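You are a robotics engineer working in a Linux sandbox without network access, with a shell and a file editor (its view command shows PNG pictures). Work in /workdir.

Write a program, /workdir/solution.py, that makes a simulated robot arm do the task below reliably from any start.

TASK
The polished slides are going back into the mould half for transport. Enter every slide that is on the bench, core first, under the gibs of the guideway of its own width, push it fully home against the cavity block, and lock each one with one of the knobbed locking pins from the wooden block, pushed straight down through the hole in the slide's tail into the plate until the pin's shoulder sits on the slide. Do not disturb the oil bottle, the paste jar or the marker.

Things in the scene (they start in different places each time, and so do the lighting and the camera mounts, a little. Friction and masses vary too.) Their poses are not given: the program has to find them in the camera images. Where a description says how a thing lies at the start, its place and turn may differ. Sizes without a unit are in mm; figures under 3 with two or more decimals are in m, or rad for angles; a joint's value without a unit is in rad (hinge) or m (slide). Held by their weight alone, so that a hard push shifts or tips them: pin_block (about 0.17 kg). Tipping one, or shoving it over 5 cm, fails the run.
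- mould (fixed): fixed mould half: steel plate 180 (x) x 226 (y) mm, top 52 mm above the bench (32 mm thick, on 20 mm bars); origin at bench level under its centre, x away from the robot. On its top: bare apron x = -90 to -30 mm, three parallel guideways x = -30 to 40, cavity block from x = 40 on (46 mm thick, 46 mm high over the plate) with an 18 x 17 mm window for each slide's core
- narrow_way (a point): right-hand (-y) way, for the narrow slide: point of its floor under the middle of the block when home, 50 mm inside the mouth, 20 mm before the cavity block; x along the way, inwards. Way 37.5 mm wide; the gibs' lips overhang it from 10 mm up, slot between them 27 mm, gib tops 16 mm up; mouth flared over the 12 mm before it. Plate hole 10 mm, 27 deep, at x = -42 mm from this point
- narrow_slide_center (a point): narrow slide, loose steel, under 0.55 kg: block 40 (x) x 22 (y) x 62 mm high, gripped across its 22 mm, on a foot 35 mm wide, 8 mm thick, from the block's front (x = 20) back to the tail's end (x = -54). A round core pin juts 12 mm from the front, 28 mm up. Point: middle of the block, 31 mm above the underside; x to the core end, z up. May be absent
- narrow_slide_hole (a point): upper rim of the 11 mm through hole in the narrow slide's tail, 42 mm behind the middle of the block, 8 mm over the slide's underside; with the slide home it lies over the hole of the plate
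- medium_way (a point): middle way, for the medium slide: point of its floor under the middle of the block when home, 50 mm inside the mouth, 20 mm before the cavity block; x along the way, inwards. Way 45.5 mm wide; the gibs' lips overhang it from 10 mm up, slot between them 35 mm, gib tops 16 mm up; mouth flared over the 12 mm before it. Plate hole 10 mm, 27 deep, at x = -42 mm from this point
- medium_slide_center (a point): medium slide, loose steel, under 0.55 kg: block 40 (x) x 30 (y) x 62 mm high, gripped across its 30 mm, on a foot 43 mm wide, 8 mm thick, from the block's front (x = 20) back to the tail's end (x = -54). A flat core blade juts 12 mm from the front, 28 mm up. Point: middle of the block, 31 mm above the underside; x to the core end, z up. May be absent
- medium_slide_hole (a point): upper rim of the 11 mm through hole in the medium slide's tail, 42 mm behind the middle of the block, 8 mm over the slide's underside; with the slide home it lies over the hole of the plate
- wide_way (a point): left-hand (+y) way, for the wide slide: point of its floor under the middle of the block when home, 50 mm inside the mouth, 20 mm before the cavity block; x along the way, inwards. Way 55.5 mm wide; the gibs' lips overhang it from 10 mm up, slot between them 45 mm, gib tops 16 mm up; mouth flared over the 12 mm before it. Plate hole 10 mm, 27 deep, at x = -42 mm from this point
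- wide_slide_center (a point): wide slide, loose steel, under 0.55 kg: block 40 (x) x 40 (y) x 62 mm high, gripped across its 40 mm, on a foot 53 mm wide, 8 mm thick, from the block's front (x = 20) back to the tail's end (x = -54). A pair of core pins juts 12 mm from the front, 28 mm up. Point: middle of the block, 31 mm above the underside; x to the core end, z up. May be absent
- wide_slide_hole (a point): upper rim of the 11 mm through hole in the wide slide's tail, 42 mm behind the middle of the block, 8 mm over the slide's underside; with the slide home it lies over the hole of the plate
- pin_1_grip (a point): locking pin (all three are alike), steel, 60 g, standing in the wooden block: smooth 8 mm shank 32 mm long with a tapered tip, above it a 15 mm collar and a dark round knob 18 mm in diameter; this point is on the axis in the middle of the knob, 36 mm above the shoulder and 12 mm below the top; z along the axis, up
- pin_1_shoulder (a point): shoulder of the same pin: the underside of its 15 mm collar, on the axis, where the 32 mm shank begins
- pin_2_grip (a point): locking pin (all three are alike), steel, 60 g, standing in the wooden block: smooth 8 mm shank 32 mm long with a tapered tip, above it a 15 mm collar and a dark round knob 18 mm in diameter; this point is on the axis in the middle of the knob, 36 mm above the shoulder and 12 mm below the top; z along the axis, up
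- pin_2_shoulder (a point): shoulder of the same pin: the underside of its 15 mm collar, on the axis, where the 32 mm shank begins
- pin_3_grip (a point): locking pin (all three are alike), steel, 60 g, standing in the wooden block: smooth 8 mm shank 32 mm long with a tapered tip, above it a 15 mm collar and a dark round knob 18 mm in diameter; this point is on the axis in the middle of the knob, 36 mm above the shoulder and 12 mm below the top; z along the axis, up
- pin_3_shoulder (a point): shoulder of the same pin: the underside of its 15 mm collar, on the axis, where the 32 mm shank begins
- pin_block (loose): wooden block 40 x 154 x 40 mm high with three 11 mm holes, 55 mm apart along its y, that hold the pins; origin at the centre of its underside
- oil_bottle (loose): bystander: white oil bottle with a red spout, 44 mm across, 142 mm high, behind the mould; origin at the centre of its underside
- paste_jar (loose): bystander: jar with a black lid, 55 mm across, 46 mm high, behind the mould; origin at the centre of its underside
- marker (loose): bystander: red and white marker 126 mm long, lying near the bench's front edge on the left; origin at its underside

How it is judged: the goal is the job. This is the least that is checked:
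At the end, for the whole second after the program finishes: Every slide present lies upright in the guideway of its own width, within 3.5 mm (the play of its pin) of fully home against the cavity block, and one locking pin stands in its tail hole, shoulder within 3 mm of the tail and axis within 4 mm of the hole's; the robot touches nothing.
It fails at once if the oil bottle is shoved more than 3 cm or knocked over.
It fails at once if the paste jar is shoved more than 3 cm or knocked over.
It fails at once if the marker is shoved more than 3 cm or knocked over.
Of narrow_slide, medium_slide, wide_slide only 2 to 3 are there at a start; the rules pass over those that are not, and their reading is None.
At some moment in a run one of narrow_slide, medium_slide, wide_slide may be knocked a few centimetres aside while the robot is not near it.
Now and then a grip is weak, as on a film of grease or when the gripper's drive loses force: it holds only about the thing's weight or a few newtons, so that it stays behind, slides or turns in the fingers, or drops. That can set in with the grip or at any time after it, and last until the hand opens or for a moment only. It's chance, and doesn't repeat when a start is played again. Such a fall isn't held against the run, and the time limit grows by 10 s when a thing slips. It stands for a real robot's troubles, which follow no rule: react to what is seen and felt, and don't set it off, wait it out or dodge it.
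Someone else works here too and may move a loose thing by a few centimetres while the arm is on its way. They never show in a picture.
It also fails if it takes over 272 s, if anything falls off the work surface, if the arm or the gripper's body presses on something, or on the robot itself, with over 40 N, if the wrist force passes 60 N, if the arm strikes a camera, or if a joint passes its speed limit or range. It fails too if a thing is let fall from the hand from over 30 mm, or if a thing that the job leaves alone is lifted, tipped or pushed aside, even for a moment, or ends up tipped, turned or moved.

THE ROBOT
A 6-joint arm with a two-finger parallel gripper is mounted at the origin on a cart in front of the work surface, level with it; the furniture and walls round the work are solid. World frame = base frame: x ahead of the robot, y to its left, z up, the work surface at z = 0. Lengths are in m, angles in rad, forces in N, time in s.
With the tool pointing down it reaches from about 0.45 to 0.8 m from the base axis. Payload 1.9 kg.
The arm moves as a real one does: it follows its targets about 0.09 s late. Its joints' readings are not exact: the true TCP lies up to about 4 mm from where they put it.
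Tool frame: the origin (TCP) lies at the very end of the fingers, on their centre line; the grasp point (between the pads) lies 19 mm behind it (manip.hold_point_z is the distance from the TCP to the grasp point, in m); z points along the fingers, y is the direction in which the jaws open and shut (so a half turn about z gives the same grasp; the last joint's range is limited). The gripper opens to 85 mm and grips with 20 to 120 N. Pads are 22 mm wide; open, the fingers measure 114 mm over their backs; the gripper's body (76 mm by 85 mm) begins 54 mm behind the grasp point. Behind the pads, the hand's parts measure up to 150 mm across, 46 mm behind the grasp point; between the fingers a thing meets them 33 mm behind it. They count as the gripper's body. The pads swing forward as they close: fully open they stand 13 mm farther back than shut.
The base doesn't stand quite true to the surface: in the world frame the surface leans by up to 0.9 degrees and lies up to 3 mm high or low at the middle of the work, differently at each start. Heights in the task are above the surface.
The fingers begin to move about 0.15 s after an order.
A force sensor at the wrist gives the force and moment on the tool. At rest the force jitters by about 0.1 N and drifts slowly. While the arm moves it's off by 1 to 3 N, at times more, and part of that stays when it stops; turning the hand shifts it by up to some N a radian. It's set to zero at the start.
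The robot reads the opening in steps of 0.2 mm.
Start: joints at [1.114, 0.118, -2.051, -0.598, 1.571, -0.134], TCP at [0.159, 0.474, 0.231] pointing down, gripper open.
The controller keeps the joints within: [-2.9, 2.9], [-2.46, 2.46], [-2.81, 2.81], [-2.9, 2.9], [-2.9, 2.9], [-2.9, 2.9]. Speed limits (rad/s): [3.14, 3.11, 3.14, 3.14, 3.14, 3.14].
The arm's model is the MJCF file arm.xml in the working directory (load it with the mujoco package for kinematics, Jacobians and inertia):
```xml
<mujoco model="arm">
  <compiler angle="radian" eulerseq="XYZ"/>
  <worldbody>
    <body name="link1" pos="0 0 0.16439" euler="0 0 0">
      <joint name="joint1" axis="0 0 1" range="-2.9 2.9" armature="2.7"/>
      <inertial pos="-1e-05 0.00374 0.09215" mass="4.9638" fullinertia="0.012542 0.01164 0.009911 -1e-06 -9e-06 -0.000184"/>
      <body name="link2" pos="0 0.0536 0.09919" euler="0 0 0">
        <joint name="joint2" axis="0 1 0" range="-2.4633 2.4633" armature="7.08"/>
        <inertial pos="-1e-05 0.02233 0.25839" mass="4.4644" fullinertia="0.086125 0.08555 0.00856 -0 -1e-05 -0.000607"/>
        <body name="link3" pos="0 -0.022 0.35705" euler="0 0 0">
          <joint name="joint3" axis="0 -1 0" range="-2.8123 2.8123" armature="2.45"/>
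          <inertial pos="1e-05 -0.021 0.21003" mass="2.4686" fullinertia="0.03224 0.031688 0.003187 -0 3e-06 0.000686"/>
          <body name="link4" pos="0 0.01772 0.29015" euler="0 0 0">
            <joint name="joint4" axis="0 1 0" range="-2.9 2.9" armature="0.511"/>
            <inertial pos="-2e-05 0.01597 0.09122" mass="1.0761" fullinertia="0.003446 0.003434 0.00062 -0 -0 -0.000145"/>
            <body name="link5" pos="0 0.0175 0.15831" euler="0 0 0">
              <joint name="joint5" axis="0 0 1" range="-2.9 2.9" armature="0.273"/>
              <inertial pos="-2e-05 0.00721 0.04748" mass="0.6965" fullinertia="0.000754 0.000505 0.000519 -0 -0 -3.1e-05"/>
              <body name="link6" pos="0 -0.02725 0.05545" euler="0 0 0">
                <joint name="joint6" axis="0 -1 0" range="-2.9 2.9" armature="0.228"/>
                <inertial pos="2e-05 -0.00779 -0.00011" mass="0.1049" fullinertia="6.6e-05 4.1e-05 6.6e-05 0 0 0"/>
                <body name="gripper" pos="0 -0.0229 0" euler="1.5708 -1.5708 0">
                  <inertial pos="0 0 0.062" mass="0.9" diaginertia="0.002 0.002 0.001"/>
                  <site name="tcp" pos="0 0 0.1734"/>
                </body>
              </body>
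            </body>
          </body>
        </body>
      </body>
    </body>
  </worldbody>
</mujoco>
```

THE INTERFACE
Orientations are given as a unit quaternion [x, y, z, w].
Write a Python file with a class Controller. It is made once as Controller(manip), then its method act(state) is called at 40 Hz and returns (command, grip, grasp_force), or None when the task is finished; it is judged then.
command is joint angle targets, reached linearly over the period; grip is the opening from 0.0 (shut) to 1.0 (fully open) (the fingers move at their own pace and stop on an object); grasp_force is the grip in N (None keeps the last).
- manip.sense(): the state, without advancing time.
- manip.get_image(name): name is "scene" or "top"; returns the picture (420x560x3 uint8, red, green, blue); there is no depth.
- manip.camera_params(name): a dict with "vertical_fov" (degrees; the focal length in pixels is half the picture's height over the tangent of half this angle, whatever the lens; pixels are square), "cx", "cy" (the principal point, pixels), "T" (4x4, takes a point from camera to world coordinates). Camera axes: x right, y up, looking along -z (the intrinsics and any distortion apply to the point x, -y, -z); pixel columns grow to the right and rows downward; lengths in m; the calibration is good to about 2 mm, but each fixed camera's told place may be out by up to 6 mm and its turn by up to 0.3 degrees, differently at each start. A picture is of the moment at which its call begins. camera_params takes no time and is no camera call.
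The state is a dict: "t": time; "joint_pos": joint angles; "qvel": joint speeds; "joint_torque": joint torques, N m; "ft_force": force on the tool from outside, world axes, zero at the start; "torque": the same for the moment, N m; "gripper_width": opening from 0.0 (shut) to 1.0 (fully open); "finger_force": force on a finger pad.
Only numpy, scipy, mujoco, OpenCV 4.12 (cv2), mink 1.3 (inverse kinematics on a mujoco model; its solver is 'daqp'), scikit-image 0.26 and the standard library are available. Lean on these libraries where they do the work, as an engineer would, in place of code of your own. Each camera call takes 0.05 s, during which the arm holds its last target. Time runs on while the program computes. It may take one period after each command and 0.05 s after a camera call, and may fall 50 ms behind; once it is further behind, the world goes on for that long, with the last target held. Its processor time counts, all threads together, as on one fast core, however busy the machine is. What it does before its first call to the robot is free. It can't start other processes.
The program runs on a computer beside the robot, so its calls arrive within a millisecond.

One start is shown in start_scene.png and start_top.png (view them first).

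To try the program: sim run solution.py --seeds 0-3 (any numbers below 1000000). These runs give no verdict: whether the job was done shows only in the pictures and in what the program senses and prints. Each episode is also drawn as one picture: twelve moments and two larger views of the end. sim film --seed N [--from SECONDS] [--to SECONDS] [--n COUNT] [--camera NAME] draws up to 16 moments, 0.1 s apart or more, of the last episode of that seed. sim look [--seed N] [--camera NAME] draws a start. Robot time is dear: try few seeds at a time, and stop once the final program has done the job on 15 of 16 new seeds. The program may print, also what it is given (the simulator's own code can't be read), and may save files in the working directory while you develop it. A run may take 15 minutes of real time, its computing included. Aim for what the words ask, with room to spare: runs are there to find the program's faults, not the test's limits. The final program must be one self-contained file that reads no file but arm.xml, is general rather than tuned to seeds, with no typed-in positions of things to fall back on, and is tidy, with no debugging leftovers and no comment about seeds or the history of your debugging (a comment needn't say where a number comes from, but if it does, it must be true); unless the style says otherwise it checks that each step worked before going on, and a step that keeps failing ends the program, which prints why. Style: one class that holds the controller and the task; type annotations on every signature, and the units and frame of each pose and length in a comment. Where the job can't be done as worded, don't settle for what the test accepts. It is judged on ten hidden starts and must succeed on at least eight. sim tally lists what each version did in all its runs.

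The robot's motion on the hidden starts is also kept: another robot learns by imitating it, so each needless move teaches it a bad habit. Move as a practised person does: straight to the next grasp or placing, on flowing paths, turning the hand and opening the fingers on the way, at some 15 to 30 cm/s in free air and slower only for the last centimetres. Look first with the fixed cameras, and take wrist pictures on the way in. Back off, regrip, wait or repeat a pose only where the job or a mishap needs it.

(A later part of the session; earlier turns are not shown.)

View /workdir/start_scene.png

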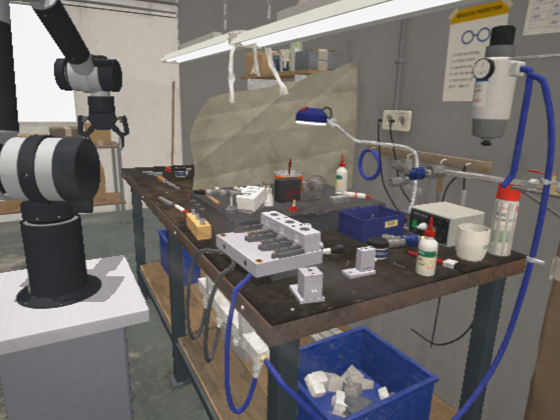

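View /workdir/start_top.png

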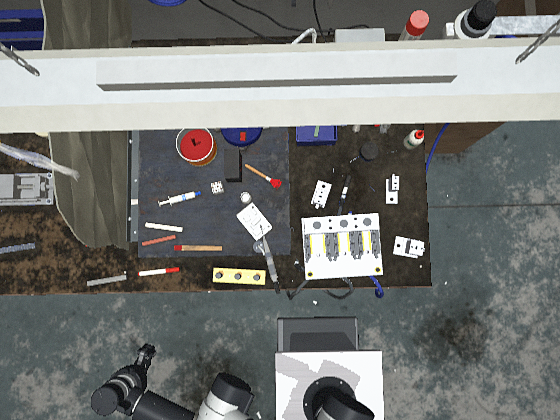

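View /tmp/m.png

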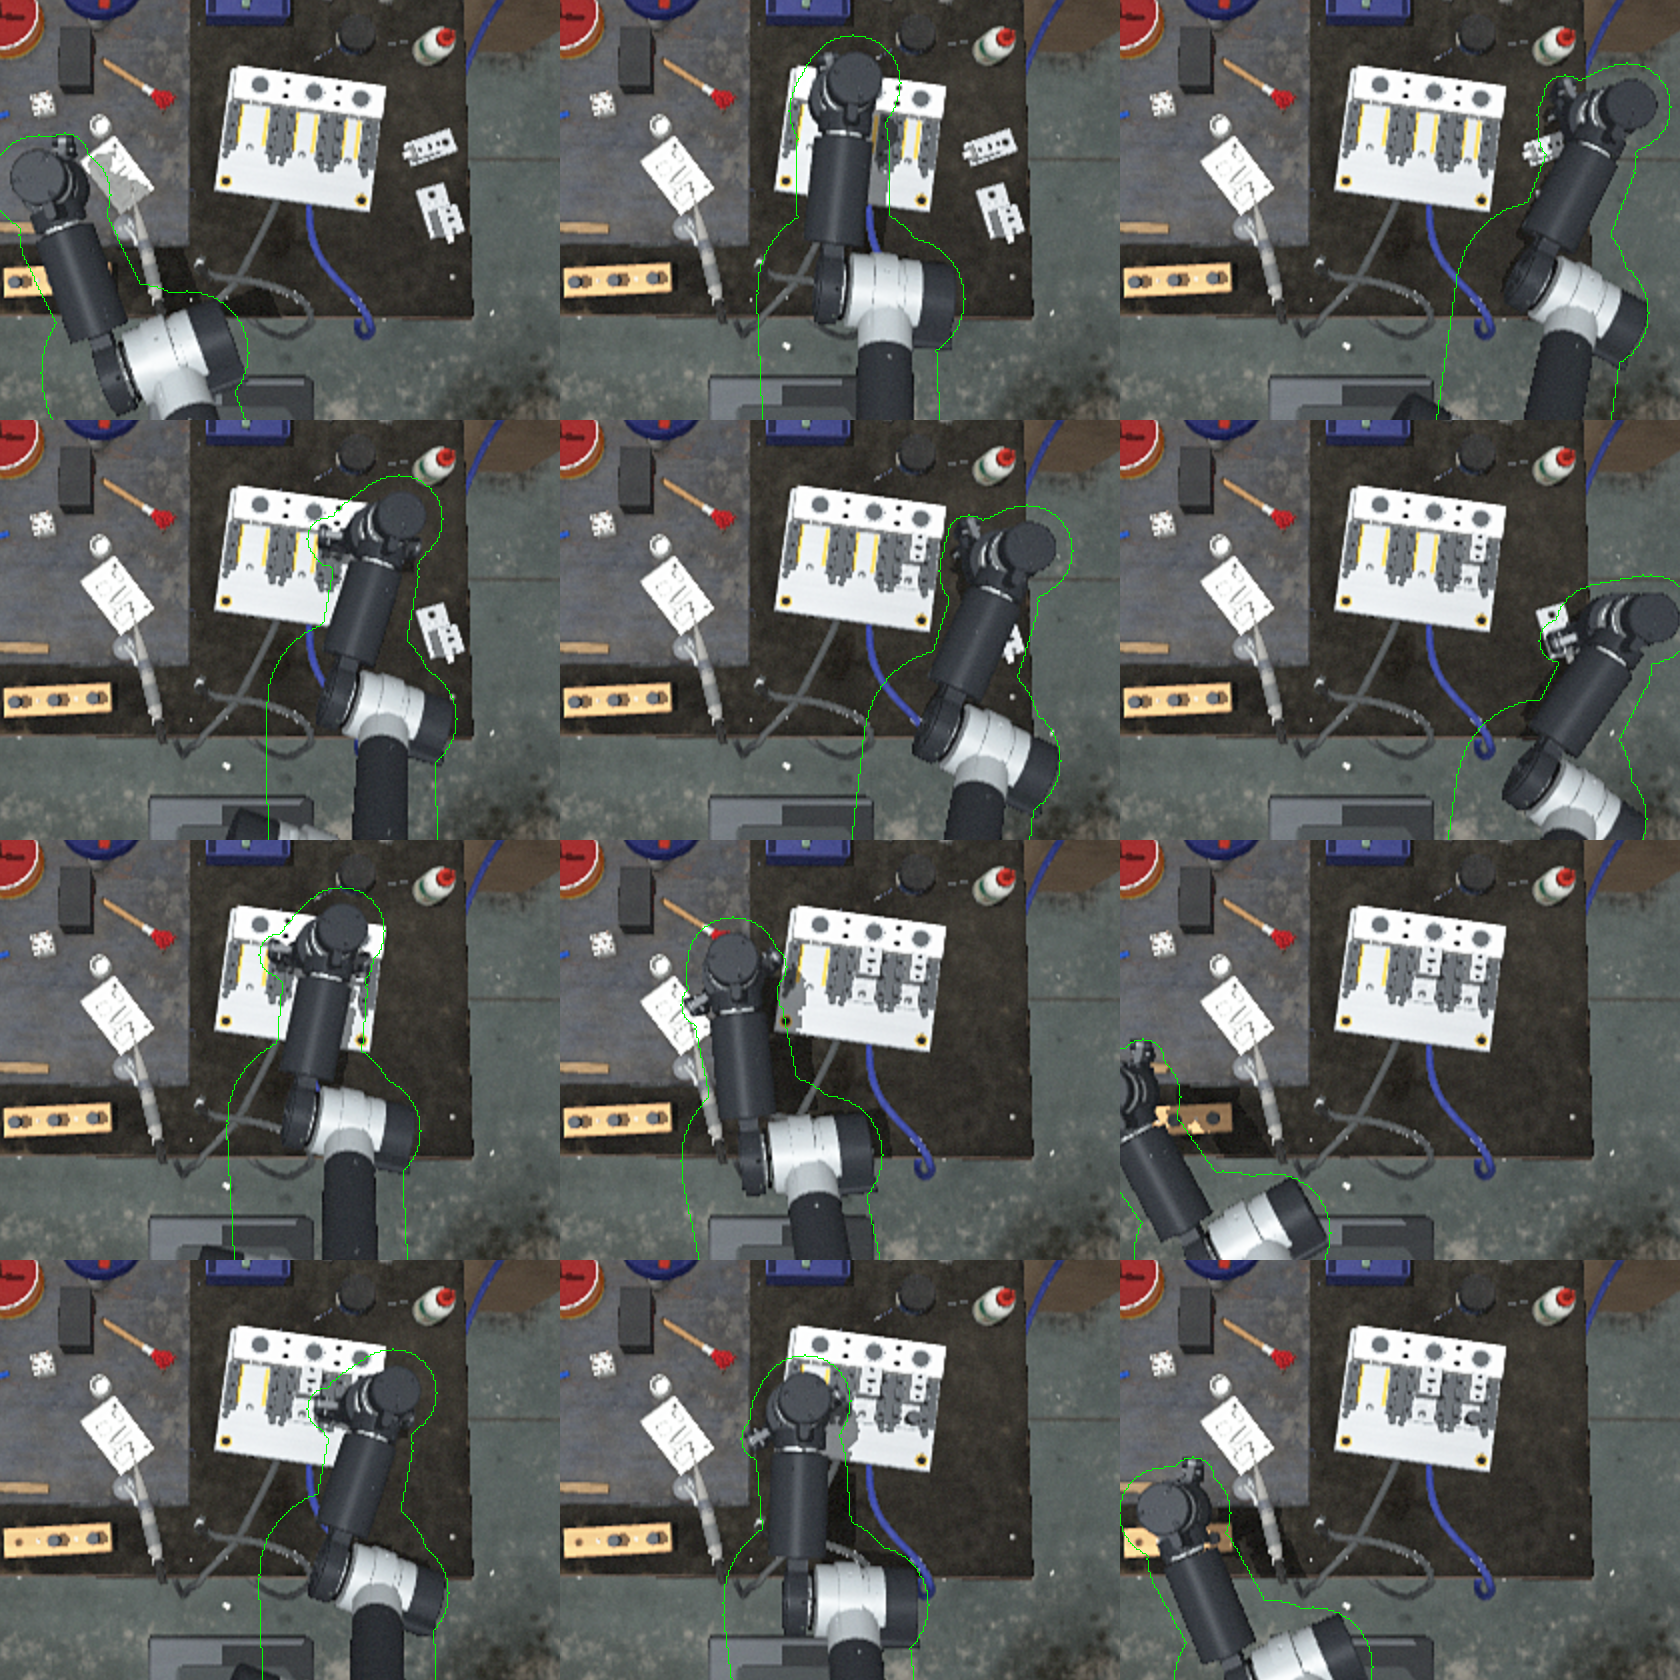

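```bash
cd /workdir; python - <<'E'
s=open('dev/vision.py').read()
s=s.replace('''rods = [(link[2], link[3], 0.09), (link[3], link[4], 0.075), (link[4], link[5], 0.043),
                (link[4] - 0.06 * sideways, link[4] + 0.02 * sideways, 0.06),
                (tcp - 0.27 * down, tcp - 0.085 * down, 0.043)]''','''rods = [(link[2], link[3], 0.07), (link[4], link[5], 0.035),     # ends and radius, m
                (link[3] - 0.05 * sideways, link[4] - 0.05 * sideways, 0.045),
                (link[4] - 0.08 * sideways, link[4], 0.052),
                (tcp - 0.25 * down, tcp - 0.09 * down, 0.037)]''')
s=s.replace("knuckle, 0.021)","knuckle, 0.017)").replace("side, 0.016)","side, 0.012)").replace("+ 5))","+ 4))")
s=s.replace('''    def _slide_shape(self, name: str) -> Shape:
        half''','''    def _slide_shape(self, name: str, in_way: bool) -> Shape:
        """A slide; in its way, the gibs hide the foot's edges and steel shows through the hole."""
        half''')
s=s.replace('''        parts += self._prism(self._box(20, 32, -5, 5), 31, 31)
''','''        if in_way:
            return self._shape(parts + self._prism(self._box(-50, 20, -half - 2, half + 2), 8, 8))
        parts += self._prism(self._box(20, 32, -5, 5), 31, 31)
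''')
s=s.replace('''                                              self.shapes[name], home, 4, (0, 1))''','''                                              self.shapes[f"{name} in way"], home, 4, (0, 1))''')
s=s.replace('''            fits = []
            for level in''','''            fits = []
            fit = self._match(view, self.shapes[f"{name} in way"], self._way_pose(name, -0.02),
                              0.045, [self.poses["mould"][3]])
            self.dbg('inway', fit)
            if abs(self._in_mould(fit[0])[1] - WAY_Y[name]) < 0.003:
                fits.append(fit)
            for level in''')
open('dev/vision.py','w').write(s)
s=open('dev/motion.py').read()
s=s.replace('''{name: self._slide_shape(name) for name in WIDTH}
''','''{name: self._slide_shape(name, False) for name in WIDTH}
        self.shapes |= {f"{name} in way": self._slide_shape(name, True) for name in WIDTH}
''')
open('dev/motion.py','w').write(s)
E
cat > dev/build.sh <<'E'
cd /workdir; cat dev/head.py dev/motion.py dev/vision.py dev/wrap.py > dev/trial.py
E
export OMP_NUM_THREADS=1 OPENBLAS_NUM_THREADS=1; python dev/t1.py | tail -11; sh dev/build.sh; sim run dev/trial.py --seeds 1-3
```

```text
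    survey {'mould': array([ 0.599, -0.055,  0.   , -0.138]), 'block': array([0.395, 0.297, 0.   , 0.053]), 'medium': array([ 0.481, -0.269,  0.   ,  3.426]), 'narrow': array([ 0.588, -0.241,  0.   ,  1.896])} scene [-0.401  0.     4.856  0.   ] [-0.118  0.078  0.   ]
    inspect narrow [-0.045  0.456] 70.4524917602539 0.6307535243968809
    inspect medium [0.156 0.312] 77.12989044189453 0.5954777644628655
0.007200619000000685
    inspect narrow [-0.017  0.452] 71.0683822631836 0.6336582197459476
    inspect medium [0.169 0.322] 76.78367233276367 0.5945823965607326
0.005184036000001058
    inspect narrow [-0.028  0.451] 70.08631896972656 0.6278863850825025
    inspect medium [-0.825  1.297] -117.5388343334198 -120.51791097519029
the medium slide is not home
0.005178366000000878
seed 1: ran (56.68 s, 0.58 s of it while the program computed)
  peaks (forces smoothed over 0.04 s; joint_speed as a share of its limit): {'wrist_N': 28.0, 'joint_speed': 0.51}; upsets: ['medium_slide knocked at 40.0 s']
  printed:
    log 436967
       [0.0] [('wide', 341, 0.87), ('medium', 245, 0.78), ('narrow', 176, 0.72)]
       [0.0] survey {'mould': array([0.507, 0.002, 0.   , 0.128]), 'block': array([0.374, 0.294, 0.   , 0.004]), 'wide': array([ 0.465, -0.196,  0.   ,  3.855]), 'medium': array([ 0.595, -0.201,  0.   ,  5.137]), 'narrow': array([0.683, 0.046, 0.   , 5.894])} scene [10.816  0.    -1.921  0.   ] [ 3.627 -1.86   0.   ]
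       [3.2] look narrow 258 0 0
       [9.6] home narrow [-2.281 -8.147 48.156] 3.583 2.119 [0.067 0.507] [ 2.761 -7.388  2.843]
       [11.7] look wide 253 0 0
       [19.1] home wide [ 2.568 -7.653 50.222] -4.656 4.638 [1.748 0.781] [ 5.048 -7.028  4.581]
       [20.9] look medium 256 0 0
       [26.7] home medium [-0.246 -8.181 52.101] 1.711 1.653 [0.58  1.039] [ 4.943 -7.391  6.878]
       [28.6] look block 259 5 0
       [29.4] inspect narrow [0.861 1.022] 58.357 0.452
       [29.4] inspect wide [0.91  0.534] 73.52 0.455
       [29.4] inspect medium [0.58  0.137] 64.528 0.455
       [34.6] touch -1.576 True [-1.829  0.009 11.194 -0.018  0.432  0.005]
       [34.6] pin wide [ 2.138 -0.065 -1.576] False
       [36.6] look block 516 43 58
       [37.7] again [(array([0.369, 0.292, 0.   , 0.006]), 615.2033386230469, 0.812928693256124)]
       [37.7] knob 0.0 0.90792555
       [37.7] knob 0.055 0.34651694
       [37.7] knob -0.055 0.3670639
       [38.6] look block 680 0 0
       [39.2] inspect narrow [0.869 1.003] 58.391 0.451
       [39.2] inspect pin wide 33 0.788
       [39.2] inspect medium [0.588 0.142] 64.518 0.454
       [44.7] touch -8.62 True [-3.96   0.575 13.74   0.12   0.813 -0.011]
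       [44.7] pin medium [  2.622  -0.195 -10.197] False
       [46.6] look block 338 9 17
       [47.8] again [(array([0.367, 0.29 , 0.   , 0.044]), 658.1602783203125, 0.844203076168811)]
       [47.8] knob 0.0 0.9051036
       [47.8] knob 0.055 0.90665585
       [47.8] knob -0.055 0.35065225
       [49.0] look block 370 0 0
       [49.5] inspect narrow [0.85  1.011] 57.949 0.448
       [49.5] inspect pin wide 33 0.788
       [49.5] inspect pin medium 37 0.703
       [54.0] touch 9.866 True [-6.289  3.489 28.559  0.777  1.467  0.012]
       [54.0] pin narrow [ 3.786 -0.472 -0.331] False
       [55.3] inspect pin narrow 40 0.675
       [55.3] inspect pin wide 33 0.758
       [55.3] inspect pin medium 37 0.703
    done: wide, medium, narrow home and locked
seed 2: ran (64.25 s, 0.78 s of it while the program computed)
  peaks (forces smoothed over 0.04 s; joint_speed as a share of its limit): {'wrist_N': 30.72, 'joint_speed': 0.64}; upsets: ['narrow_slide was moved 19 mm at 16.2 s', 'wide_slide knocked at 53.3 s']
  printed:
    log 401147
       [0.0] [('wide', 268, 0.74), ('medium', 225, 0.82), ('narrow', 221, 0.85)]
       [0.0] survey {'mould': array([ 0.493, -0.028,  0.   , -0.115]), 'block': array([0.39 , 0.252, 0.   , 0.069]), 'narrow': array([ 0.504, -0.227,  0.   ,  4.003]), 'medium': array([0.657, 0.01 , 0.   , 3.227]), 'wide': array([ 0.399, -0.197,  0.   ,  1.747])} scene [-6.414  0.    -1.614  0.   ] [-2.12   1.124  0.   ]
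       [3.1] look medium 308 0 0
       [15.1] home medium [-7.436 -1.761 46.6  ] 1.379 5.142 [1.958 0.148] [-2.657 -1.18   0.156]
       [16.3] look wide 282 0 0
       [23.4] home wide [-1.77  -1.487 50.348] -3.603 2.038 [ 1.169 -1.1  ] [-1.986 -1.918  3.761]
       [25.5] look narrow 165 48 46
       [26.6] inway (array([ 0.446, -0.09 ,  0.052, -0.109]), -38.265069246292114, -31.089869571606698)
       [26.6] level (array([ 0.521, -0.236,  0.   ,  4.003]), 225.3131561279297, 0.5679132589442608) (0.0,)
       [26.6] level (array([ 0.516, -0.225,  0.052,  4.004]), 208.28628540039062, 0.5161589180029836) (0.0,)
       [26.6] level (array([ 0.515, -0.222,  0.068,  4.005]), 196.79791259765625, 0.48768932354996763) (0.0,)
       [26.6] level (array([ 0.512, -0.215,  0.098,  4.006]), 173.36614990234375, 0.4294823297428406) (0.0,)
       [26.6] again [(array([ 0.521, -0.236,  0.   ,  4.003]), 225.3131561279297, 0.5679132589442608)]
       [28.0] look narrow 366 0 0
       [33.9] home narrow [-8.319 -2.188 51.652] 2.039 1.825 [1.645 0.643] [-2.381 -2.088  5.107]
       [36.0] look block 264 0 0
       [36.7] inspect medium [0.086 0.265] 67.676 0.426
       [36.7] inspect wide [ 0.084 -0.099] 83.263 0.498
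       [36.7] inspect narrow [-0.11   0.543] 47.867 0.364
       [42.0] touch -2.436 True [-1.614  0.496 10.112  0.019  0.406  0.008]
       [42.0] pin wide [ 0.44  -0.03  -2.436] False
       [44.0] look block 475 14 34
       [45.1] again [(array([0.387, 0.25 , 0.   , 0.067]), 552.5978622436523, 0.8125372881875483)]
       [45.1] knob 0.0 0.8854289
       [45.1] knob 0.055 0.38693517
       [45.1] knob -0.055 0.38205585
       [46.0] look block 620 0 0
       [46.6] inspect medium [0.094 0.258] 67.581 0.425
       [46.6] inspect pin wide 40 0.675
       [46.6] inspect narrow [-0.118  0.538] 47.756 0.363
       [48.3] weak 15.903 [ 0.063 -0.117  0.139 -0.657 -0.001]
       [51.3] touch 5.138 True [-8.315 -0.616 27.547 -0.111  1.724  0.01 ]
       [51.3] pin medium [ 0.828 -0.291  2.703] True
       [53.2] look block 319 0 23
       [54.5] again [(array([0.385, 0.25 , 0.   , 0.094]), 594.2223815917969, 0.8239944084778628)]
       [54.5] knob 0.0 0.887942
       [54.5] knob 0.055 0.88086754
       [54.5] knob -0.055 0.41284424
       [55.6] look block 326 0 0
       [56.1] inspect pin medium 37 0.703
       [56.1] inspect pin wide 40 0.625
       [56.1] inspect narrow [-0.115  0.542] 47.81 0.365
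       [61.6] touch -8.642 True [-2.027  0.417 12.957  0.188  0.476 -0.006]
       [61.6] pin narrow [  0.893  -0.21  -11.078] False
       [62.9] inspect pin medium 37 0.73
       [62.9] inspect pin wide 40 0.625
       [62.9] inspect pin narrow 38 0.711
    done: wide, medium, narrow home and locked
seed 3: ran (58.75 s, 0.82 s of it while the program computed)
  peaks (forces smoothed over 0.04 s; joint_speed as a share of its limit): {'wrist_N': 30.94, 'joint_speed': 0.5}; upsets: ['narrow_slide was moved 25 mm at 3.2 s', 'wide_slide knocked at 36.9 s']
  printed:
    log 398252
       [0.0] [('wide', 360, 0.88), ('medium', 290, 0.88), ('narrow', 232, 0.87)]
       [0.0] survey {'mould': array([ 0.42 , -0.034,  0.   ,  0.027]), 'block': array([0.385, 0.245, 0.   , 0.011]), 'wide': array([ 0.474, -0.228,  0.   ,  0.205]), 'medium': array([0.649, 0.032, 0.   , 1.27 ]), 'narrow': array([ 0.683, -0.187,  0.   ,  0.418])} scene [-4.218  0.    -5.271  0.   ] [-1.481  0.673  0.   ]
       [3.4] look medium 130 0 0
       [10.5] home medium [-6.691  3.42  42.894] 1.367 3.234 [ 0.703 -0.928] [-0.636  3.018 -4.645]
       [11.6] look narrow 351 169 13
       [12.8] inway (array([ 0.399, -0.111,  0.052,  0.027]), 2.5331974029541016e-07, 1.0480861242667672e-05)
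       [12.8] level (array([ 0.67 , -0.165,  0.   ,  0.42 ]), 217.88076782226562, 0.6078388403014485) (0.0,)
       [12.8] level (array([ 0.661, -0.155,  0.052,  0.419]), 186.0354461669922, 0.5215917321429107) (0.0,)
       [12.8] level (array([ 0.659, -0.152,  0.068,  0.421]), 175.04971313476562, 0.4811893323005254) (0.0,)
       [12.8] level (array([ 0.654, -0.146,  0.098,  0.422]), 155.91883850097656, 0.4237472438248783) (0.0,)
       [12.8] again [(array([ 0.399, -0.111,  0.052,  0.027]), 2.5331974029541016e-07, 1.0480861242667672e-05), (array([ 0.67 , -0.165,  0.   ,  0.42 ]), 217.88076782226562, 0.6078388403014485)]
       [14.1] look narrow 195 0 0
       [20.7] home narrow [-2.884  2.945 38.709] 0.09 1.529 [ 0.086 -0.38 ] [-0.673  2.986 -8.944]
       [21.5] look wide 189 7 0
       [27.9] home wide [-2.043  3.492 38.32 ] -0.871 1.504 [ 0.021 -0.177] [-0.544  3.11  -9.303]
       [29.8] look block 210 0 0
       [30.3] inspect medium [-0.446 -0.444] 88.45 0.74
       [30.3] inspect narrow [-0.386 -0.562] 103.143 0.749
       [30.3] inspect wide [-0.5   -0.417] 62.694 0.645
       [35.4] touch 4.013 True [-2.163 -0.709 12.499 -0.103  0.537  0.002]
       [35.4] pin wide [0.624 2.825 4.013] False
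       [37.3] look block 495 37 43
       [38.3] again [(array([0.381, 0.244, 0.   , 0.007]), 552.4809265136719, 0.8373861166480628)]
       [38.3] knob 0.0 0.8878144
       [38.3] knob 0.055 0.25702932
       [38.3] knob -0.055 0.2722097
       [39.2] look block 594 0 0
       [39.7] inspect medium [-0.428 -0.439] 88.187 0.735
       [39.7] inspect narrow [-0.392 -0.571] 103.118 0.749
       [39.7] inspect pin wide 42 0.69
       [40.4] weak 17.948 [-0.001 -0.001  0.004 -0.002  0.003]
       [43.6] touch 26.728 True [-1.799  0.717  8.997  0.184  0.417  0.013]
       [44.1] touch 27.41 True [-1.872  0.954  9.461  0.163  0.409 -0.002]
       [46.3] touch -4.846 True [-1.367 -0.673 11.94  -0.113  0.307  0.008]
       [46.3] pin medium [-2.471  1.253 -0.833] True
       [48.1] look block 336 2 39
       [49.4] again [(array([0.378, 0.244, 0.   , 0.056]), 610.3162078857422, 0.8552659668578344)]
       [49.4] knob 0.0 0.8858802
       [49.4] knob 0.055 0.8849017
       [49.4] knob -0.055 0.27609867
       [50.6] look block 333 0 0
       [51.1] inspect pin medium 48 0.604
       [51.1] inspect narrow [-0.381 -0.558] 102.834 0.747
       [51.1] inspect pin wide 42 0.69
       [56.0] touch -0.214 True [-1.406  0.792 10.943  0.168  0.325  0.016]
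       [56.0] pin narrow [1.148 2.61  3.799] False
       [57.4] inspect pin medium 48 0.604
       [57.4] inspect pin narrow 44 0.773
       [57.4] inspect pin wide 42 0.69
    done: wide, medium, narrow home and locked
seed 1 drawn, picture: /workdir/pics/film_17_1.png
seed 2 drawn, picture: /workdir/pics/film_17_2.png
seed 3 drawn, picture: /workdir/pics/film_17_3.png
3 run
```

```bash
cd /workdir; python dev/show.py 436967 38.9 40.4 3;  python dev/show.py 436967 42.6 44.9 3; echo; python dev/show.py 436967 53.6 54.2 1; echo;  python dev/show.py 436967 6.0 9.8 3
```

View /workdir/pics/film_17_3.png

```text
38.91 lock/approach/run  375.3  340.2  128.9  1.58 | -1.8 -0.1 -24.0 |  -0.2   0.3  -0.6 | -0.01  0.01 -0.00 | w 40.0 ff 0.0
38.98 lock/approach/run  374.1  339.3  111.3  1.58 | -0.6  0.7 -16.3 |  -0.3   0.5  -1.1 | -0.01  0.01 -0.00 | w 40.0 ff 0.0
39.06 lock/approach/run  373.7  339.1   98.8  1.58 | -0.2  1.0 -10.2 |  -0.4   0.9  -1.4 |  0.00 -0.00 -0.01 | w 40.0 ff 0.0
39.13 lock/approach/run  373.7  339.1   90.7  1.58 | -0.2  0.9 -4.7 |  -0.1   0.5  -0.8 | -0.00 -0.01 -0.01 | w 40.0 ff 0.0
39.26 lock/grasp  374.0  339.2   85.6  1.58 | -0.4  0.8 -0.1 |  -0.0   0.7  -0.2 |  0.01 -0.00 -0.02 | w 40.0 ff 0.0
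39.33 lock/grasp  374.3  339.4   85.8  1.58 | -0.7  0.6 -0.3 |   0.2   0.6   0.0 |  0.00 -0.01 -0.00 | w 40.0 ff 0.0
39.41 lock/grasp  374.4  339.5   85.9  1.58 | -0.8  0.5 -0.5 |   0.2   0.3   0.1 | -0.01  0.00 -0.00 | w 37.6 ff 0.0
39.48 lock/grasp  374.4  339.5   86.0  1.58 | -0.9  0.5 -0.5 |   0.2   0.4   0.0 | -0.01 -0.01 -0.01 | w 26.8 ff 0.0
39.56 lock/grasp  374.5  339.6   86.1  1.58 | -0.9  0.4 -0.6 |  -1.2   0.0   5.0 | -0.07  0.30 -0.00 | w 16.2 ff 51.3
39.63 lock/run  374.5  339.6   86.1  1.58 | -1.0  0.4  0.0 |   0.3   0.3   1.8 | -0.04  0.07 -0.00 | w 16.2 ff 49.1
39.71 lock/run  374.5  339.6   86.1  1.58 | -1.0  0.4  3.8 |   0.1   0.3   1.8 | -0.02  0.07  0.01 | w 16.2 ff 49.1
39.78 lock/run  374.1  339.4   87.0  1.58 | -0.6  0.7 12.2 |   0.4   0.7  -1.2 |  0.01 -0.02  0.00 | w 16.2 ff 48.9
39.86 lock/run  372.3  338.1   91.4  1.58 |  1.2  1.9 22.2 |  -0.3   0.1  -1.0 |  0.08 -0.04 -0.01 | w 16.2 ff 48.9
39.93 lock/run  371.0  337.2  102.0  1.58 |  2.6  2.9 31.0 |   0.6  -0.7  -2.0 |  0.06 -0.03 -0.02 | w 16.2 ff 48.9
40.01 lock/run  370.9  337.1  118.9  1.58 |  2.6  2.9 36.5 |  -0.1  -0.2  -2.7 |  0.00  0.00 -0.02 | w 16.2 ff 48.9
40.08 lock/run  371.4  337.5  140.7  1.58 |  2.1  2.5 34.7 |  -0.7  -0.7  -1.8 | -0.01 -0.00 -0.00 | w 16.2 ff 48.9
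40.16 lock/run  372.4  338.1  163.7  1.58 |  1.7  1.3 28.1 |  -0.3   1.2   0.2 |  0.01 -0.01  0.01 | w 16.2 ff 49.0
40.23 lock/run  373.0  338.6  183.4  1.57 |  4.9 -3.7 21.3 |   0.6   1.8   1.2 |  0.00 -0.01 -0.01 | w 16.2 ff 49.0
40.31 lock/run  374.4  337.2  198.2  1.56 | 11.2 -11.9 16.3 |   0.2   1.6   0.2 |  0.07  0.05 -0.01 | w 16.2 ff 49.0
40.38 lock/run  379.7  330.6  209.0  1.53 | 16.8 -19.6 11.7 |  -0.5   1.5   0.5 |  0.07  0.06 -0.00 | w 16.2 ff 49.0
42.61 lock/seat_pin/lower  493.1  -14.2  141.3  0.13 | -0.2 -0.4 -2.3 |  -0.8   0.1  -0.3 | -0.01 -0.00  0.01 | w 17.1 ff 21.2
42.68 lock/seat_pin/lower  493.0  -14.4  139.8  0.13 | -0.1 -0.2 -2.0 |  -0.6   0.1  -0.4 | -0.01  0.00 -0.00 | w 17.1 ff 21.2
42.76 lock/seat_pin/lower  492.9  -14.5  138.5  0.13 | -0.0 -0.1 -1.8 |  -0.9  -0.2  -0.5 |  0.00  0.01  0.00 | w 17.1 ff 21.2
42.83 lock/seat_pin/lower  492.9  -14.6  137.3  0.13 | -0.0 -0.0 -1.7 |  -0.9  -0.1  -0.7 |  0.01  0.01 -0.01 | w 17.1 ff 21.2
42.91 lock/seat_pin/lower  492.9  -14.6  136.1  0.13 | -0.0  0.0 -1.7 |  -0.7   0.1  -0.6 | -0.01  0.00  0.00 | w 17.1 ff 21.2
42.98 lock/seat_pin/lower  492.9  -14.7  134.9  0.13 | -0.0  0.0 -1.6 |  -0.8  -0.0  -0.3 | -0.01  0.05  0.00 | w 17.1 ff 21.2
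43.06 lock/seat_pin/lower  492.9  -14.7  133.8  0.13 |  0.0  0.0 -1.6 |  -1.0  -0.2  -0.2 | -0.02  0.04 -0.01 | w 17.1 ff 21.2
43.13 lock/seat_pin/lower  492.9  -14.7  132.6  0.13 |  0.0  0.0 -1.6 |  -1.1   0.1  -0.2 | -0.00  0.05 -0.00 | w 17.1 ff 21.2
43.21 lock/seat_pin/lower  492.9  -14.7  131.5  0.13 |  0.0  0.0 -1.5 |  -0.9   0.5  -0.5 | -0.02  0.05  0.01 | w 17.1 ff 21.2
43.28 lock/seat_pin/lower  492.9  -14.7  130.4  0.13 |  0.0  0.0 -1.6 |  -1.2   0.2  -0.4 | -0.01  0.04 -0.01 | w 17.1 ff 21.2
43.36 lock/seat_pin/lower  492.9  -14.7  129.2  0.13 |  0.0  0.1 -2.3 |  -0.9   0.1  -0.1 | -0.01  0.05  0.01 | w 17.1 ff 21.2
43.43 lock/seat_pin/lower  493.0  -14.7  128.0  0.13 | -0.1  0.1 -4.5 |  -0.8   0.1  -0.0 | -0.01  0.05 -0.00 | w 17.1 ff 21.1
43.51 lock/seat_pin/lower  493.2  -14.7  125.6  0.13 | -0.3  0.1 -5.4 |  -1.0   0.2   0.3 | -0.01  0.05  0.01 | w 17.1 ff 21.1
43.58 lock/seat_pin/lower  493.0  -14.7  121.8  0.13 | -0.1  0.1 -5.0 |  -0.8  -0.3  -0.2 | -0.13 -0.03  0.01 | w 17.1 ff 21.1
43.66 lock/seat_pin/lower  492.9  -14.7  118.0  0.13 |  0.0  0.0 -4.6 |  -0.2  -1.1  -0.2 | -0.17 -0.06  0.00 | w 17.1 ff 21.1
43.73 lock/seat_pin/lower  492.9  -14.7  114.5  0.13 |  0.0  0.1 -3.7 |  -0.6  -0.7  -0.1 | -0.19 -0.05 -0.00 | w 17.1 ff 21.1
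43.81 lock/seat_pin/lower  492.7  -14.7  111.3  0.13 |  0.2  0.0 -1.6 |   0.5  -1.1  -0.1 | -0.22 -0.09 -0.00 | w 17.1 ff 21.1
43.88 lock/seat_pin/lower  492.6  -14.7  109.3  0.13 |  0.3  0.0 -0.8 |  -0.4  -1.3  -0.1 | -0.26 -0.07  0.00 | w 17.1 ff 21.1
43.96 lock/seat_pin/lower  492.7  -14.7  108.6  0.13 |  0.1  0.0 -1.2 |  -1.1  -0.5   0.1 | -0.12  0.05 -0.01 | w 17.1 ff 21.1
44.03 lock/seat_pin/lower  492.9  -14.7  107.9  0.13 | -0.0  0.1 -1.6 |  -1.2  -0.3   0.0 | -0.09  0.06 -0.01 | w 17.1 ff 21.1
44.11 lock/seat_pin/lower  492.9  -14.7  106.9  0.13 | -0.0  0.1 -1.7 |  -1.0  -0.5   0.2 | -0.11  0.06  0.00 | w 17.1 ff 21.1
44.18 lock/seat_pin/lower  492.9  -14.7  105.8  0.13 | -0.0  0.1 -1.7 |  -0.9  -0.3   0.0 | -0.11  0.07  0.01 | w 17.1 ff 21.1
44.26 lock/seat_pin/lower  493.1  -14.7  104.8  0.13 | -0.2  0.1 -1.9 |  -1.3   0.1   2.2 | -0.02  0.10  0.01 | w 17.1 ff 21.6
44.33 lock/seat_pin/lower  493.3  -14.7  103.9  0.13 | -0.4  0.1 -2.1 |  -0.8   0.3   2.3 |  0.01  0.05  0.00 | w 17.1 ff 21.5
44.41 lock/seat_pin/lower  493.2  -14.7  102.7  0.13 | -0.3  0.1 -2.0 |  -1.1  -0.1   2.4 | -0.07  0.02 -0.00 | w 17.1 ff 21.2
44.48 lock/seat_pin/lower  493.1  -14.7  101.4  0.13 | -0.2  0.1 -1.9 |  -0.5  -0.6   2.4 | -0.13 -0.00  0.00 | w 17.1 ff 21.2
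44.56 lock/seat_pin/lower  493.1  -14.7  100.2  0.13 | -0.2  0.1 -1.8 |  -0.1  -0.9   2.2 | -0.15 -0.02 -0.01 | w 17.1 ff 21.2
44.63 lock/seat_pin/lower  493.0  -14.7   99.0  0.13 | -0.2  0.1 -1.7 |  -0.2  -0.6   2.1 | -0.17 -0.03  0.01 | w 17.1 ff 21.2
44.71 lock/release  493.6  -14.8   98.7  0.13 | -0.7  0.2  0.2 |  -3.0  -0.0  11.8 |  0.01  0.54 -0.01 | w 17.1 ff 22.2
44.78 lock/release  493.6  -14.8   98.7  0.13 | -0.7  0.2  0.2 |  -3.4  -0.0  11.2 | -0.00  0.56 -0.00 | w 17.1 ff 22.1
44.86 lock/release  493.4  -14.8   98.5  0.13 | -0.6  0.1  0.4 |  -0.9  -0.3  -1.5 |  0.00  0.03  0.01 | w 19.5 ff 0.0

53.61 lock/seat_pin/lower  502.0  -81.6  117.3  0.13 | -0.0 -0.1 -1.6 |  -0.7  -0.1  -0.3 | -0.01 -0.00 -0.00 | w 16.2 ff 48.8
53.63 lock/seat_pin/lower  502.0  -81.6  117.0  0.13 | -0.0 -0.1 -1.6 |  -0.8  -0.0  -0.6 | -0.01  0.01 -0.01 | w 16.2 ff 48.8
53.66 lock/seat_pin/lower  502.0  -81.6  116.6  0.13 | -0.0 -0.0 -2.3 |  -0.8   0.0  -0.5 | -0.00  0.00 -0.00 | w 16.2 ff 48.8
53.68 lock/seat_pin/lower  502.0  -81.6  116.2  0.13 | -0.0 -0.1 -3.1 |  -0.7   0.1  -0.2 | -0.01  0.01  0.00 | w 16.2 ff 48.8
53.71 lock/seat_pin/lower  502.0  -81.6  115.8  0.13 | -0.0 -0.0 -3.8 |  -0.7   0.3  -0.0 | -0.00  0.00  0.00 | w 16.2 ff 48.8
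53.73 lock/seat_pin/lower  502.1  -81.6  115.3  0.13 | -0.1 -0.0 -4.5 |  -0.7   0.2  -0.0 | -0.00  0.00 -0.00 | w 16.2 ff 48.8
53.76 lock/seat_pin/lower  502.2  -81.7  114.7  0.13 | -0.2  0.0 -5.0 |  -1.6   0.2   0.1 | -0.01  0.05 -0.01 | w 16.2 ff 48.8
53.78 lock/seat_pin/lower  502.3  -81.7  113.9  0.13 | -0.3  0.0 -5.3 |  -1.4  -0.1   0.1 | -0.01  0.11 -0.00 | w 16.2 ff 48.8
53.81 lock/seat_pin/lower  502.3  -81.7  112.9  0.13 | -0.3  0.0 -5.3 |  -1.2   0.0  -0.2 | -0.02  0.11 -0.01 | w 16.2 ff 48.8
53.83 lock/seat_pin/lower  502.2  -81.7  111.7  0.13 | -0.3  0.0 -5.3 |  -0.8  -0.1  -0.3 | -0.01  0.08 -0.01 | w 16.2 ff 48.8
53.86 lock/seat_pin/lower  502.2  -81.7  110.4  0.13 | -0.2 -0.0 -5.1 |  -0.5  -0.3  -0.6 | -0.02  0.03 -0.01 | w 16.2 ff 48.8
53.88 lock/seat_pin/lower  502.1  -81.6  109.1  0.13 | -0.1 -0.0 -4.9 |  -0.7  -0.5  -0.6 | -0.01 -0.01 -0.01 | w 16.2 ff 48.8
53.91 lock/seat_pin/lower  502.0  -81.6  107.8  0.13 | -0.0 -0.0 -4.7 |  -0.6  -0.4  -0.3 | -0.02 -0.00 -0.01 | w 16.2 ff 48.8
53.93 lock/seat_pin/lower  501.9  -81.6  106.5  0.13 |  0.1 -0.1 -4.6 |  -0.6  -0.3  -0.4 | -0.02  0.00 -0.00 | w 16.2 ff 48.8
53.96 lock/seat_pin/lower  501.9  -81.6  105.2  0.13 |  0.1 -0.1 -4.5 |  -0.0   0.5  -0.6 | -0.00  0.01  0.01 | w 16.2 ff 48.8
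53.98 lock/seat_pin/lower  502.3  -81.7  104.6  0.13 | -0.3  0.0  0.2 |  -4.6   2.5  24.0 |  0.45  0.93  0.01 | w 16.2 ff 51.2
54.01 lock/release  503.1  -82.0  104.5  0.13 | -1.2  0.3  0.3 |  -6.9   3.2  27.9 |  0.77  1.47  0.01 | w 16.2 ff 51.7
54.03 lock/release  503.7  -82.1  104.5  0.13 | -1.7  0.4  0.3 | -11.4   5.4  32.3 |  1.14  2.45  0.01 | w 16.2 ff 52.1
54.06 lock/release  503.7  -82.1  104.5  0.13 | -1.7  0.4  0.3 | -11.2   4.8  26.2 |  0.99  2.34  0.00 | w 16.2 ff 51.6
54.08 lock/release  503.6  -82.1  104.6  0.13 | -1.6  0.4  0.2 |  -9.4   4.0  18.8 |  0.85  1.97  0.01 | w 16.2 ff 50.8
54.11 lock/release  503.4  -82.0  104.6  0.13 | -1.4  0.4  0.2 |  -7.5   2.1  17.4 |  0.52  1.57  0.01 | w 16.2 ff 50.6
54.13 lock/release  503.3  -82.0  104.7  0.13 | -1.3  0.3  0.1 |  -6.5   1.6  15.7 |  0.32  1.33  0.00 | w 16.2 ff 50.4
54.16 lock/release  503.2  -82.0  104.7  0.13 | -1.2  0.3  0.1 |  -5.9   1.2  14.5 |  0.23  1.19  0.00 | w 16.2 ff 50.3
54.18 lock/release  503.0  -81.9  104.4  0.13 | -1.0  0.3  0.3 |   0.1   0.5   0.2 |  0.04 -0.04  0.00 | w 18.6 ff 0.0

6.01 enter/set_on_apron/run  499.8  -62.2  162.3  0.02 | -26.7 -12.5 -4.4 |  -1.0   0.0  -2.3 | -0.03  0.03 -0.00 | w 21.2 ff 51.1
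6.08 enter/set_on_apron/run  481.0  -69.4  159.9  0.06 | -21.6 -9.7 -10.6 |  -0.3  -0.8  -1.7 | -0.06  0.08  0.01 | w 21.2 ff 51.1
6.16 enter/set_on_apron/run  465.2  -74.8  153.8  0.10 | -13.8 -6.6 -16.9 |  -1.2   0.1  -2.8 | -0.06  0.13  0.00 | w 21.2 ff 51.1
6.23 enter/set_on_apron/run  454.9  -78.2  145.0  0.12 | -5.5 -3.8 -20.9 |  -2.4   0.6  -1.8 | -0.04  0.16  0.00 | w 21.2 ff 51.1
6.31 enter/set_on_apron/run  450.3  -79.7  132.8  0.13 | -0.9 -2.3 -18.2 |  -1.4  -0.4  -3.4 | -0.05  0.10  0.00 | w 21.2 ff 51.1
6.38 enter/set_on_apron/run  448.9  -79.8  120.2  0.13 |  0.5 -2.2 -11.6 |  -1.4   0.3  -4.0 | -0.02  0.03  0.00 | w 21.2 ff 51.1
6.46 enter/set_on_apron/run  448.6  -79.7  111.2  0.13 |  0.8 -2.3 -5.2 |  -0.5  -0.0  -4.7 | -0.02  0.02  0.00 | w 21.2 ff 51.1
6.53 enter/set_on_apron/lower  448.7  -79.7  106.8  0.13 |  0.8 -2.3 -1.6 |  -0.6   0.4  -4.0 | -0.00  0.02  0.00 | w 21.2 ff 51.1
6.61 enter/set_on_apron/lower  449.3  -80.1  105.9  0.13 |  0.1 -1.9 -1.4 |  -0.6   0.4  -3.6 | -0.01  0.01  0.01 | w 21.2 ff 51.1
6.68 enter/set_on_apron/lower  449.9  -80.7  106.0  0.13 | -0.5 -1.3 -2.3 |  -0.9   0.1  -2.9 | -0.01  0.01  0.00 | w 21.2 ff 51.1
6.76 enter/set_on_apron/lower  450.1  -81.3  105.6  0.13 | -0.7 -0.7 -2.6 |  -0.6  -0.1  -2.7 | -0.01  0.01  0.01 | w 21.2 ff 51.1
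6.83 enter/set_on_apron/lower  449.9  -81.6  104.5  0.13 | -0.5 -0.4 -2.2 |  -0.8   0.6  -3.5 | -0.00  0.03  0.01 | w 21.2 ff 51.1
6.91 enter/set_on_apron/lower  449.6  -81.8  103.3  0.13 | -0.2 -0.2 -1.8 |  -0.8   0.2  -3.4 | -0.01  0.03  0.01 | w 21.2 ff 51.1
6.98 enter/set_on_apron/lower  449.5  -81.9  102.2  0.13 | -0.1 -0.1 -1.4 |  -0.3   0.2  -3.0 | -0.01  0.02 -0.00 | w 21.2 ff 51.1
7.06 enter/set_on_apron/lower  449.5  -82.0  101.3  0.13 | -0.0 -0.0 -1.3 |  -0.3  -0.1  -3.3 | -0.01  0.02 -0.01 | w 21.2 ff 51.1
7.13 enter/push_home  449.8  -82.1  100.8  0.13 |  0.4  0.2  0.2 |  -2.0   0.5   5.4 |  0.13  0.40 -0.00 | w 21.2 ff 52.4
7.21 enter/push_home  449.9  -82.1  100.8  0.13 |  2.5  0.5  0.3 |  -2.1   0.2   4.6 |  0.12  0.41 -0.01 | w 21.2 ff 52.3
7.28 enter/push_home  450.4  -82.3  100.8  0.13 |  4.2  1.0  0.4 |  -2.2   0.2   3.1 |  0.12  0.39  0.00 | w 21.2 ff 52.2
7.36 enter/push_home  451.9  -82.9  100.8  0.13 |  4.9  1.8  0.4 |  -3.0  -0.3   0.2 | -0.06  0.36 -0.01 | w 21.2 ff 51.6
7.43 enter/push_home  454.4  -83.2  100.9  0.12 |  4.7  2.4  0.3 |  -2.2  -2.7  -3.1 | -0.64  0.31 -0.05 | w 21.2 ff 51.0
7.51 enter/push_home  456.9  -83.4  101.0  0.12 |  3.7  2.5  0.3 |  -3.7  -6.6  -2.7 | -1.42  0.65 -0.09 | w 21.2 ff 51.0
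7.58 enter/push_home  458.8  -83.8  101.0  0.12 |  2.9  2.5  0.2 |  -4.1  -7.5  -2.9 | -1.70  0.78 -0.11 | w 21.2 ff 51.0
7.66 enter/push_home  460.1  -84.0  100.9  0.12 |  2.7  2.4  0.3 |  -3.9  -7.5  -2.9 | -1.58  0.73 -0.10 | w 21.2 ff 50.9
7.73 enter/push_home  461.1  -84.3  100.9  0.12 |  2.9  2.5  0.3 |  -3.5  -6.4  -2.4 | -1.41  0.67 -0.09 | w 21.2 ff 51.0
7.81 enter/push_home  462.2  -84.6  100.9  0.12 |  3.1  2.5  0.3 |  -3.7  -6.3  -2.5 | -1.44  0.67 -0.10 | w 21.2 ff 51.0
7.88 enter/push_home  463.5  -84.9  100.8  0.12 |  3.1  2.5  0.4 |  -3.7  -6.8  -3.2 | -1.52  0.72 -0.10 | w 21.2 ff 51.0
7.96 enter/push_home  464.8  -85.1  100.9  0.12 |  3.0  2.5  0.3 |  -3.4  -7.0  -2.8 | -1.54  0.70 -0.10 | w 21.2 ff 51.0
8.03 enter/push_home  466.3  -85.3  101.0  0.12 |  3.9  2.7  0.1 |  -1.6  -3.4  -2.9 | -0.82  0.13 -0.08 | w 21.2 ff 51.1
8.11 enter/push_home  468.3  -85.1  101.1  0.12 |  5.0  2.7  0.1 |  -1.4  -4.9  -2.9 | -1.13  0.13 -0.10 | w 21.2 ff 51.1
8.18 enter/push_home  471.4  -84.7  101.2  0.12 |  4.9  2.4 -0.0 |  -1.1  -5.6  -3.2 | -1.24  0.12 -0.12 | w 21.2 ff 50.9
8.26 enter/push_home  474.6  -84.4  101.2  0.13 |  5.9  2.4 -0.1 |  -1.6  -4.2  -3.1 | -0.90  0.09 -0.07 | w 21.2 ff 51.1
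8.33 enter/push_home  478.2  -83.9  101.1  0.13 |  6.4  2.1  0.0 |  -1.4  -5.8  -3.1 | -1.24  0.14 -0.07 | w 21.2 ff 51.1
8.41 enter/push_home  482.5  -83.4  101.1  0.13 |  6.5  1.9  0.0 |  -0.6  -3.9  -3.0 | -0.91  0.08 -0.03 | w 21.2 ff 51.1
8.48 enter/push_home  486.8  -82.8  101.1  0.13 |  6.6  1.7  0.0 |  -0.9  -4.8  -3.2 | -1.13  0.11 -0.03 | w 21.2 ff 51.2
8.56 enter/push_home  491.4  -82.3  101.1  0.13 |  6.4  1.4  0.0 |  -1.2  -4.3  -3.2 | -1.02  0.09 -0.01 | w 21.2 ff 51.1
8.63 enter/push_home  495.8  -81.7  101.1  0.13 |  6.6  1.2  0.0 |  -1.3  -4.4  -2.9 | -1.06  0.11 -0.02 | w 21.2 ff 51.1
8.71 enter/push_home  500.4  -81.2  101.0  0.13 |  6.4  1.0  0.1 |  -1.0  -4.8  -3.3 | -1.04  0.10 -0.01 | w 21.2 ff 51.1
8.78 enter/push_home  505.0  -80.6  101.0  0.13 |  6.4  0.8  0.0 |  -0.7  -3.9  -3.3 | -0.96  0.08 -0.01 | w 21.2 ff 51.0
8.86 enter/push_home  509.5  -80.0  101.0  0.13 |  6.5  0.6  0.1 |  -1.1  -4.2  -2.6 | -0.87  0.07 -0.02 | w 21.2 ff 51.1
8.93 enter/push_home  514.1  -79.5  101.0  0.13 |  6.8  0.5  0.1 |  -1.4  -3.0  -4.0 | -0.72  0.08 -0.02 | w 21.2 ff 51.1
9.01 enter/push_home  518.9  -78.9  100.9  0.13 |  7.0  0.4  0.1 |  -0.9  -2.8  -3.8 | -0.61  0.08 -0.03 | w 21.2 ff 51.1
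9.08 enter/push_home  524.0  -78.3  101.0  0.13 |  5.3  0.2  0.1 |  -0.3  -2.4  -3.2 | -0.45  0.04 -0.01 | w 21.2 ff 51.1
9.16 enter/push_home  528.3  -77.7  101.0  0.13 |  3.3 -0.1  0.0 |  -0.4  -1.4  -2.7 | -0.33 -0.00 -0.02 | w 21.2 ff 51.1
9.23 enter/push_home  531.0  -77.4  100.9  0.13 |  2.1 -0.2  0.1 |  -0.3  -1.2  -3.0 | -0.36  0.04 -0.01 | w 21.2 ff 51.2
9.31 enter/push_home  532.6  -77.2  100.9  0.13 |  1.5 -0.3  0.1 |  -0.7  -0.7  -3.4 | -0.30  0.02 -0.01 | w 21.2 ff 51.1
9.38 enter/push_home  533.7  -77.1  100.9  0.13 |  1.1 -0.3  0.1 |  -1.1  -0.8  -3.3 | -0.22  0.03  0.00 | w 21.2 ff 51.1
9.46 enter/push_home  534.6  -77.0  100.9  0.13 |  1.1 -0.3  0.1 |  -0.7  -0.4  -3.4 | -0.11  0.04  0.01 | w 21.2 ff 51.1
9.53 enter/push_home  534.8  -76.9  100.5  0.13 |  1.4 -0.3  0.5 |  -6.2  -1.6  -1.8 | -0.41  1.03 -0.02 | w 21.2 ff 51.3
9.61 enter/release  534.9  -76.9  100.1  0.13 | -0.4 -0.0  0.0 | -22.8   0.7  13.0 | -0.01  3.91  0.05 | w 21.2 ff 53.1
9.68 enter/release  534.8  -76.9  100.1  0.13 | -0.4 -0.0  0.0 | -19.7   0.2  12.5 | -0.10  3.36  0.02 | w 21.2 ff 53.2
9.76 enter/release  534.8  -76.9  100.1  0.13 | -0.4 -0.0  0.0 | -19.2   0.1  11.5 | -0.12  3.25  0.04 | w 21.2 ff 53.1
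```

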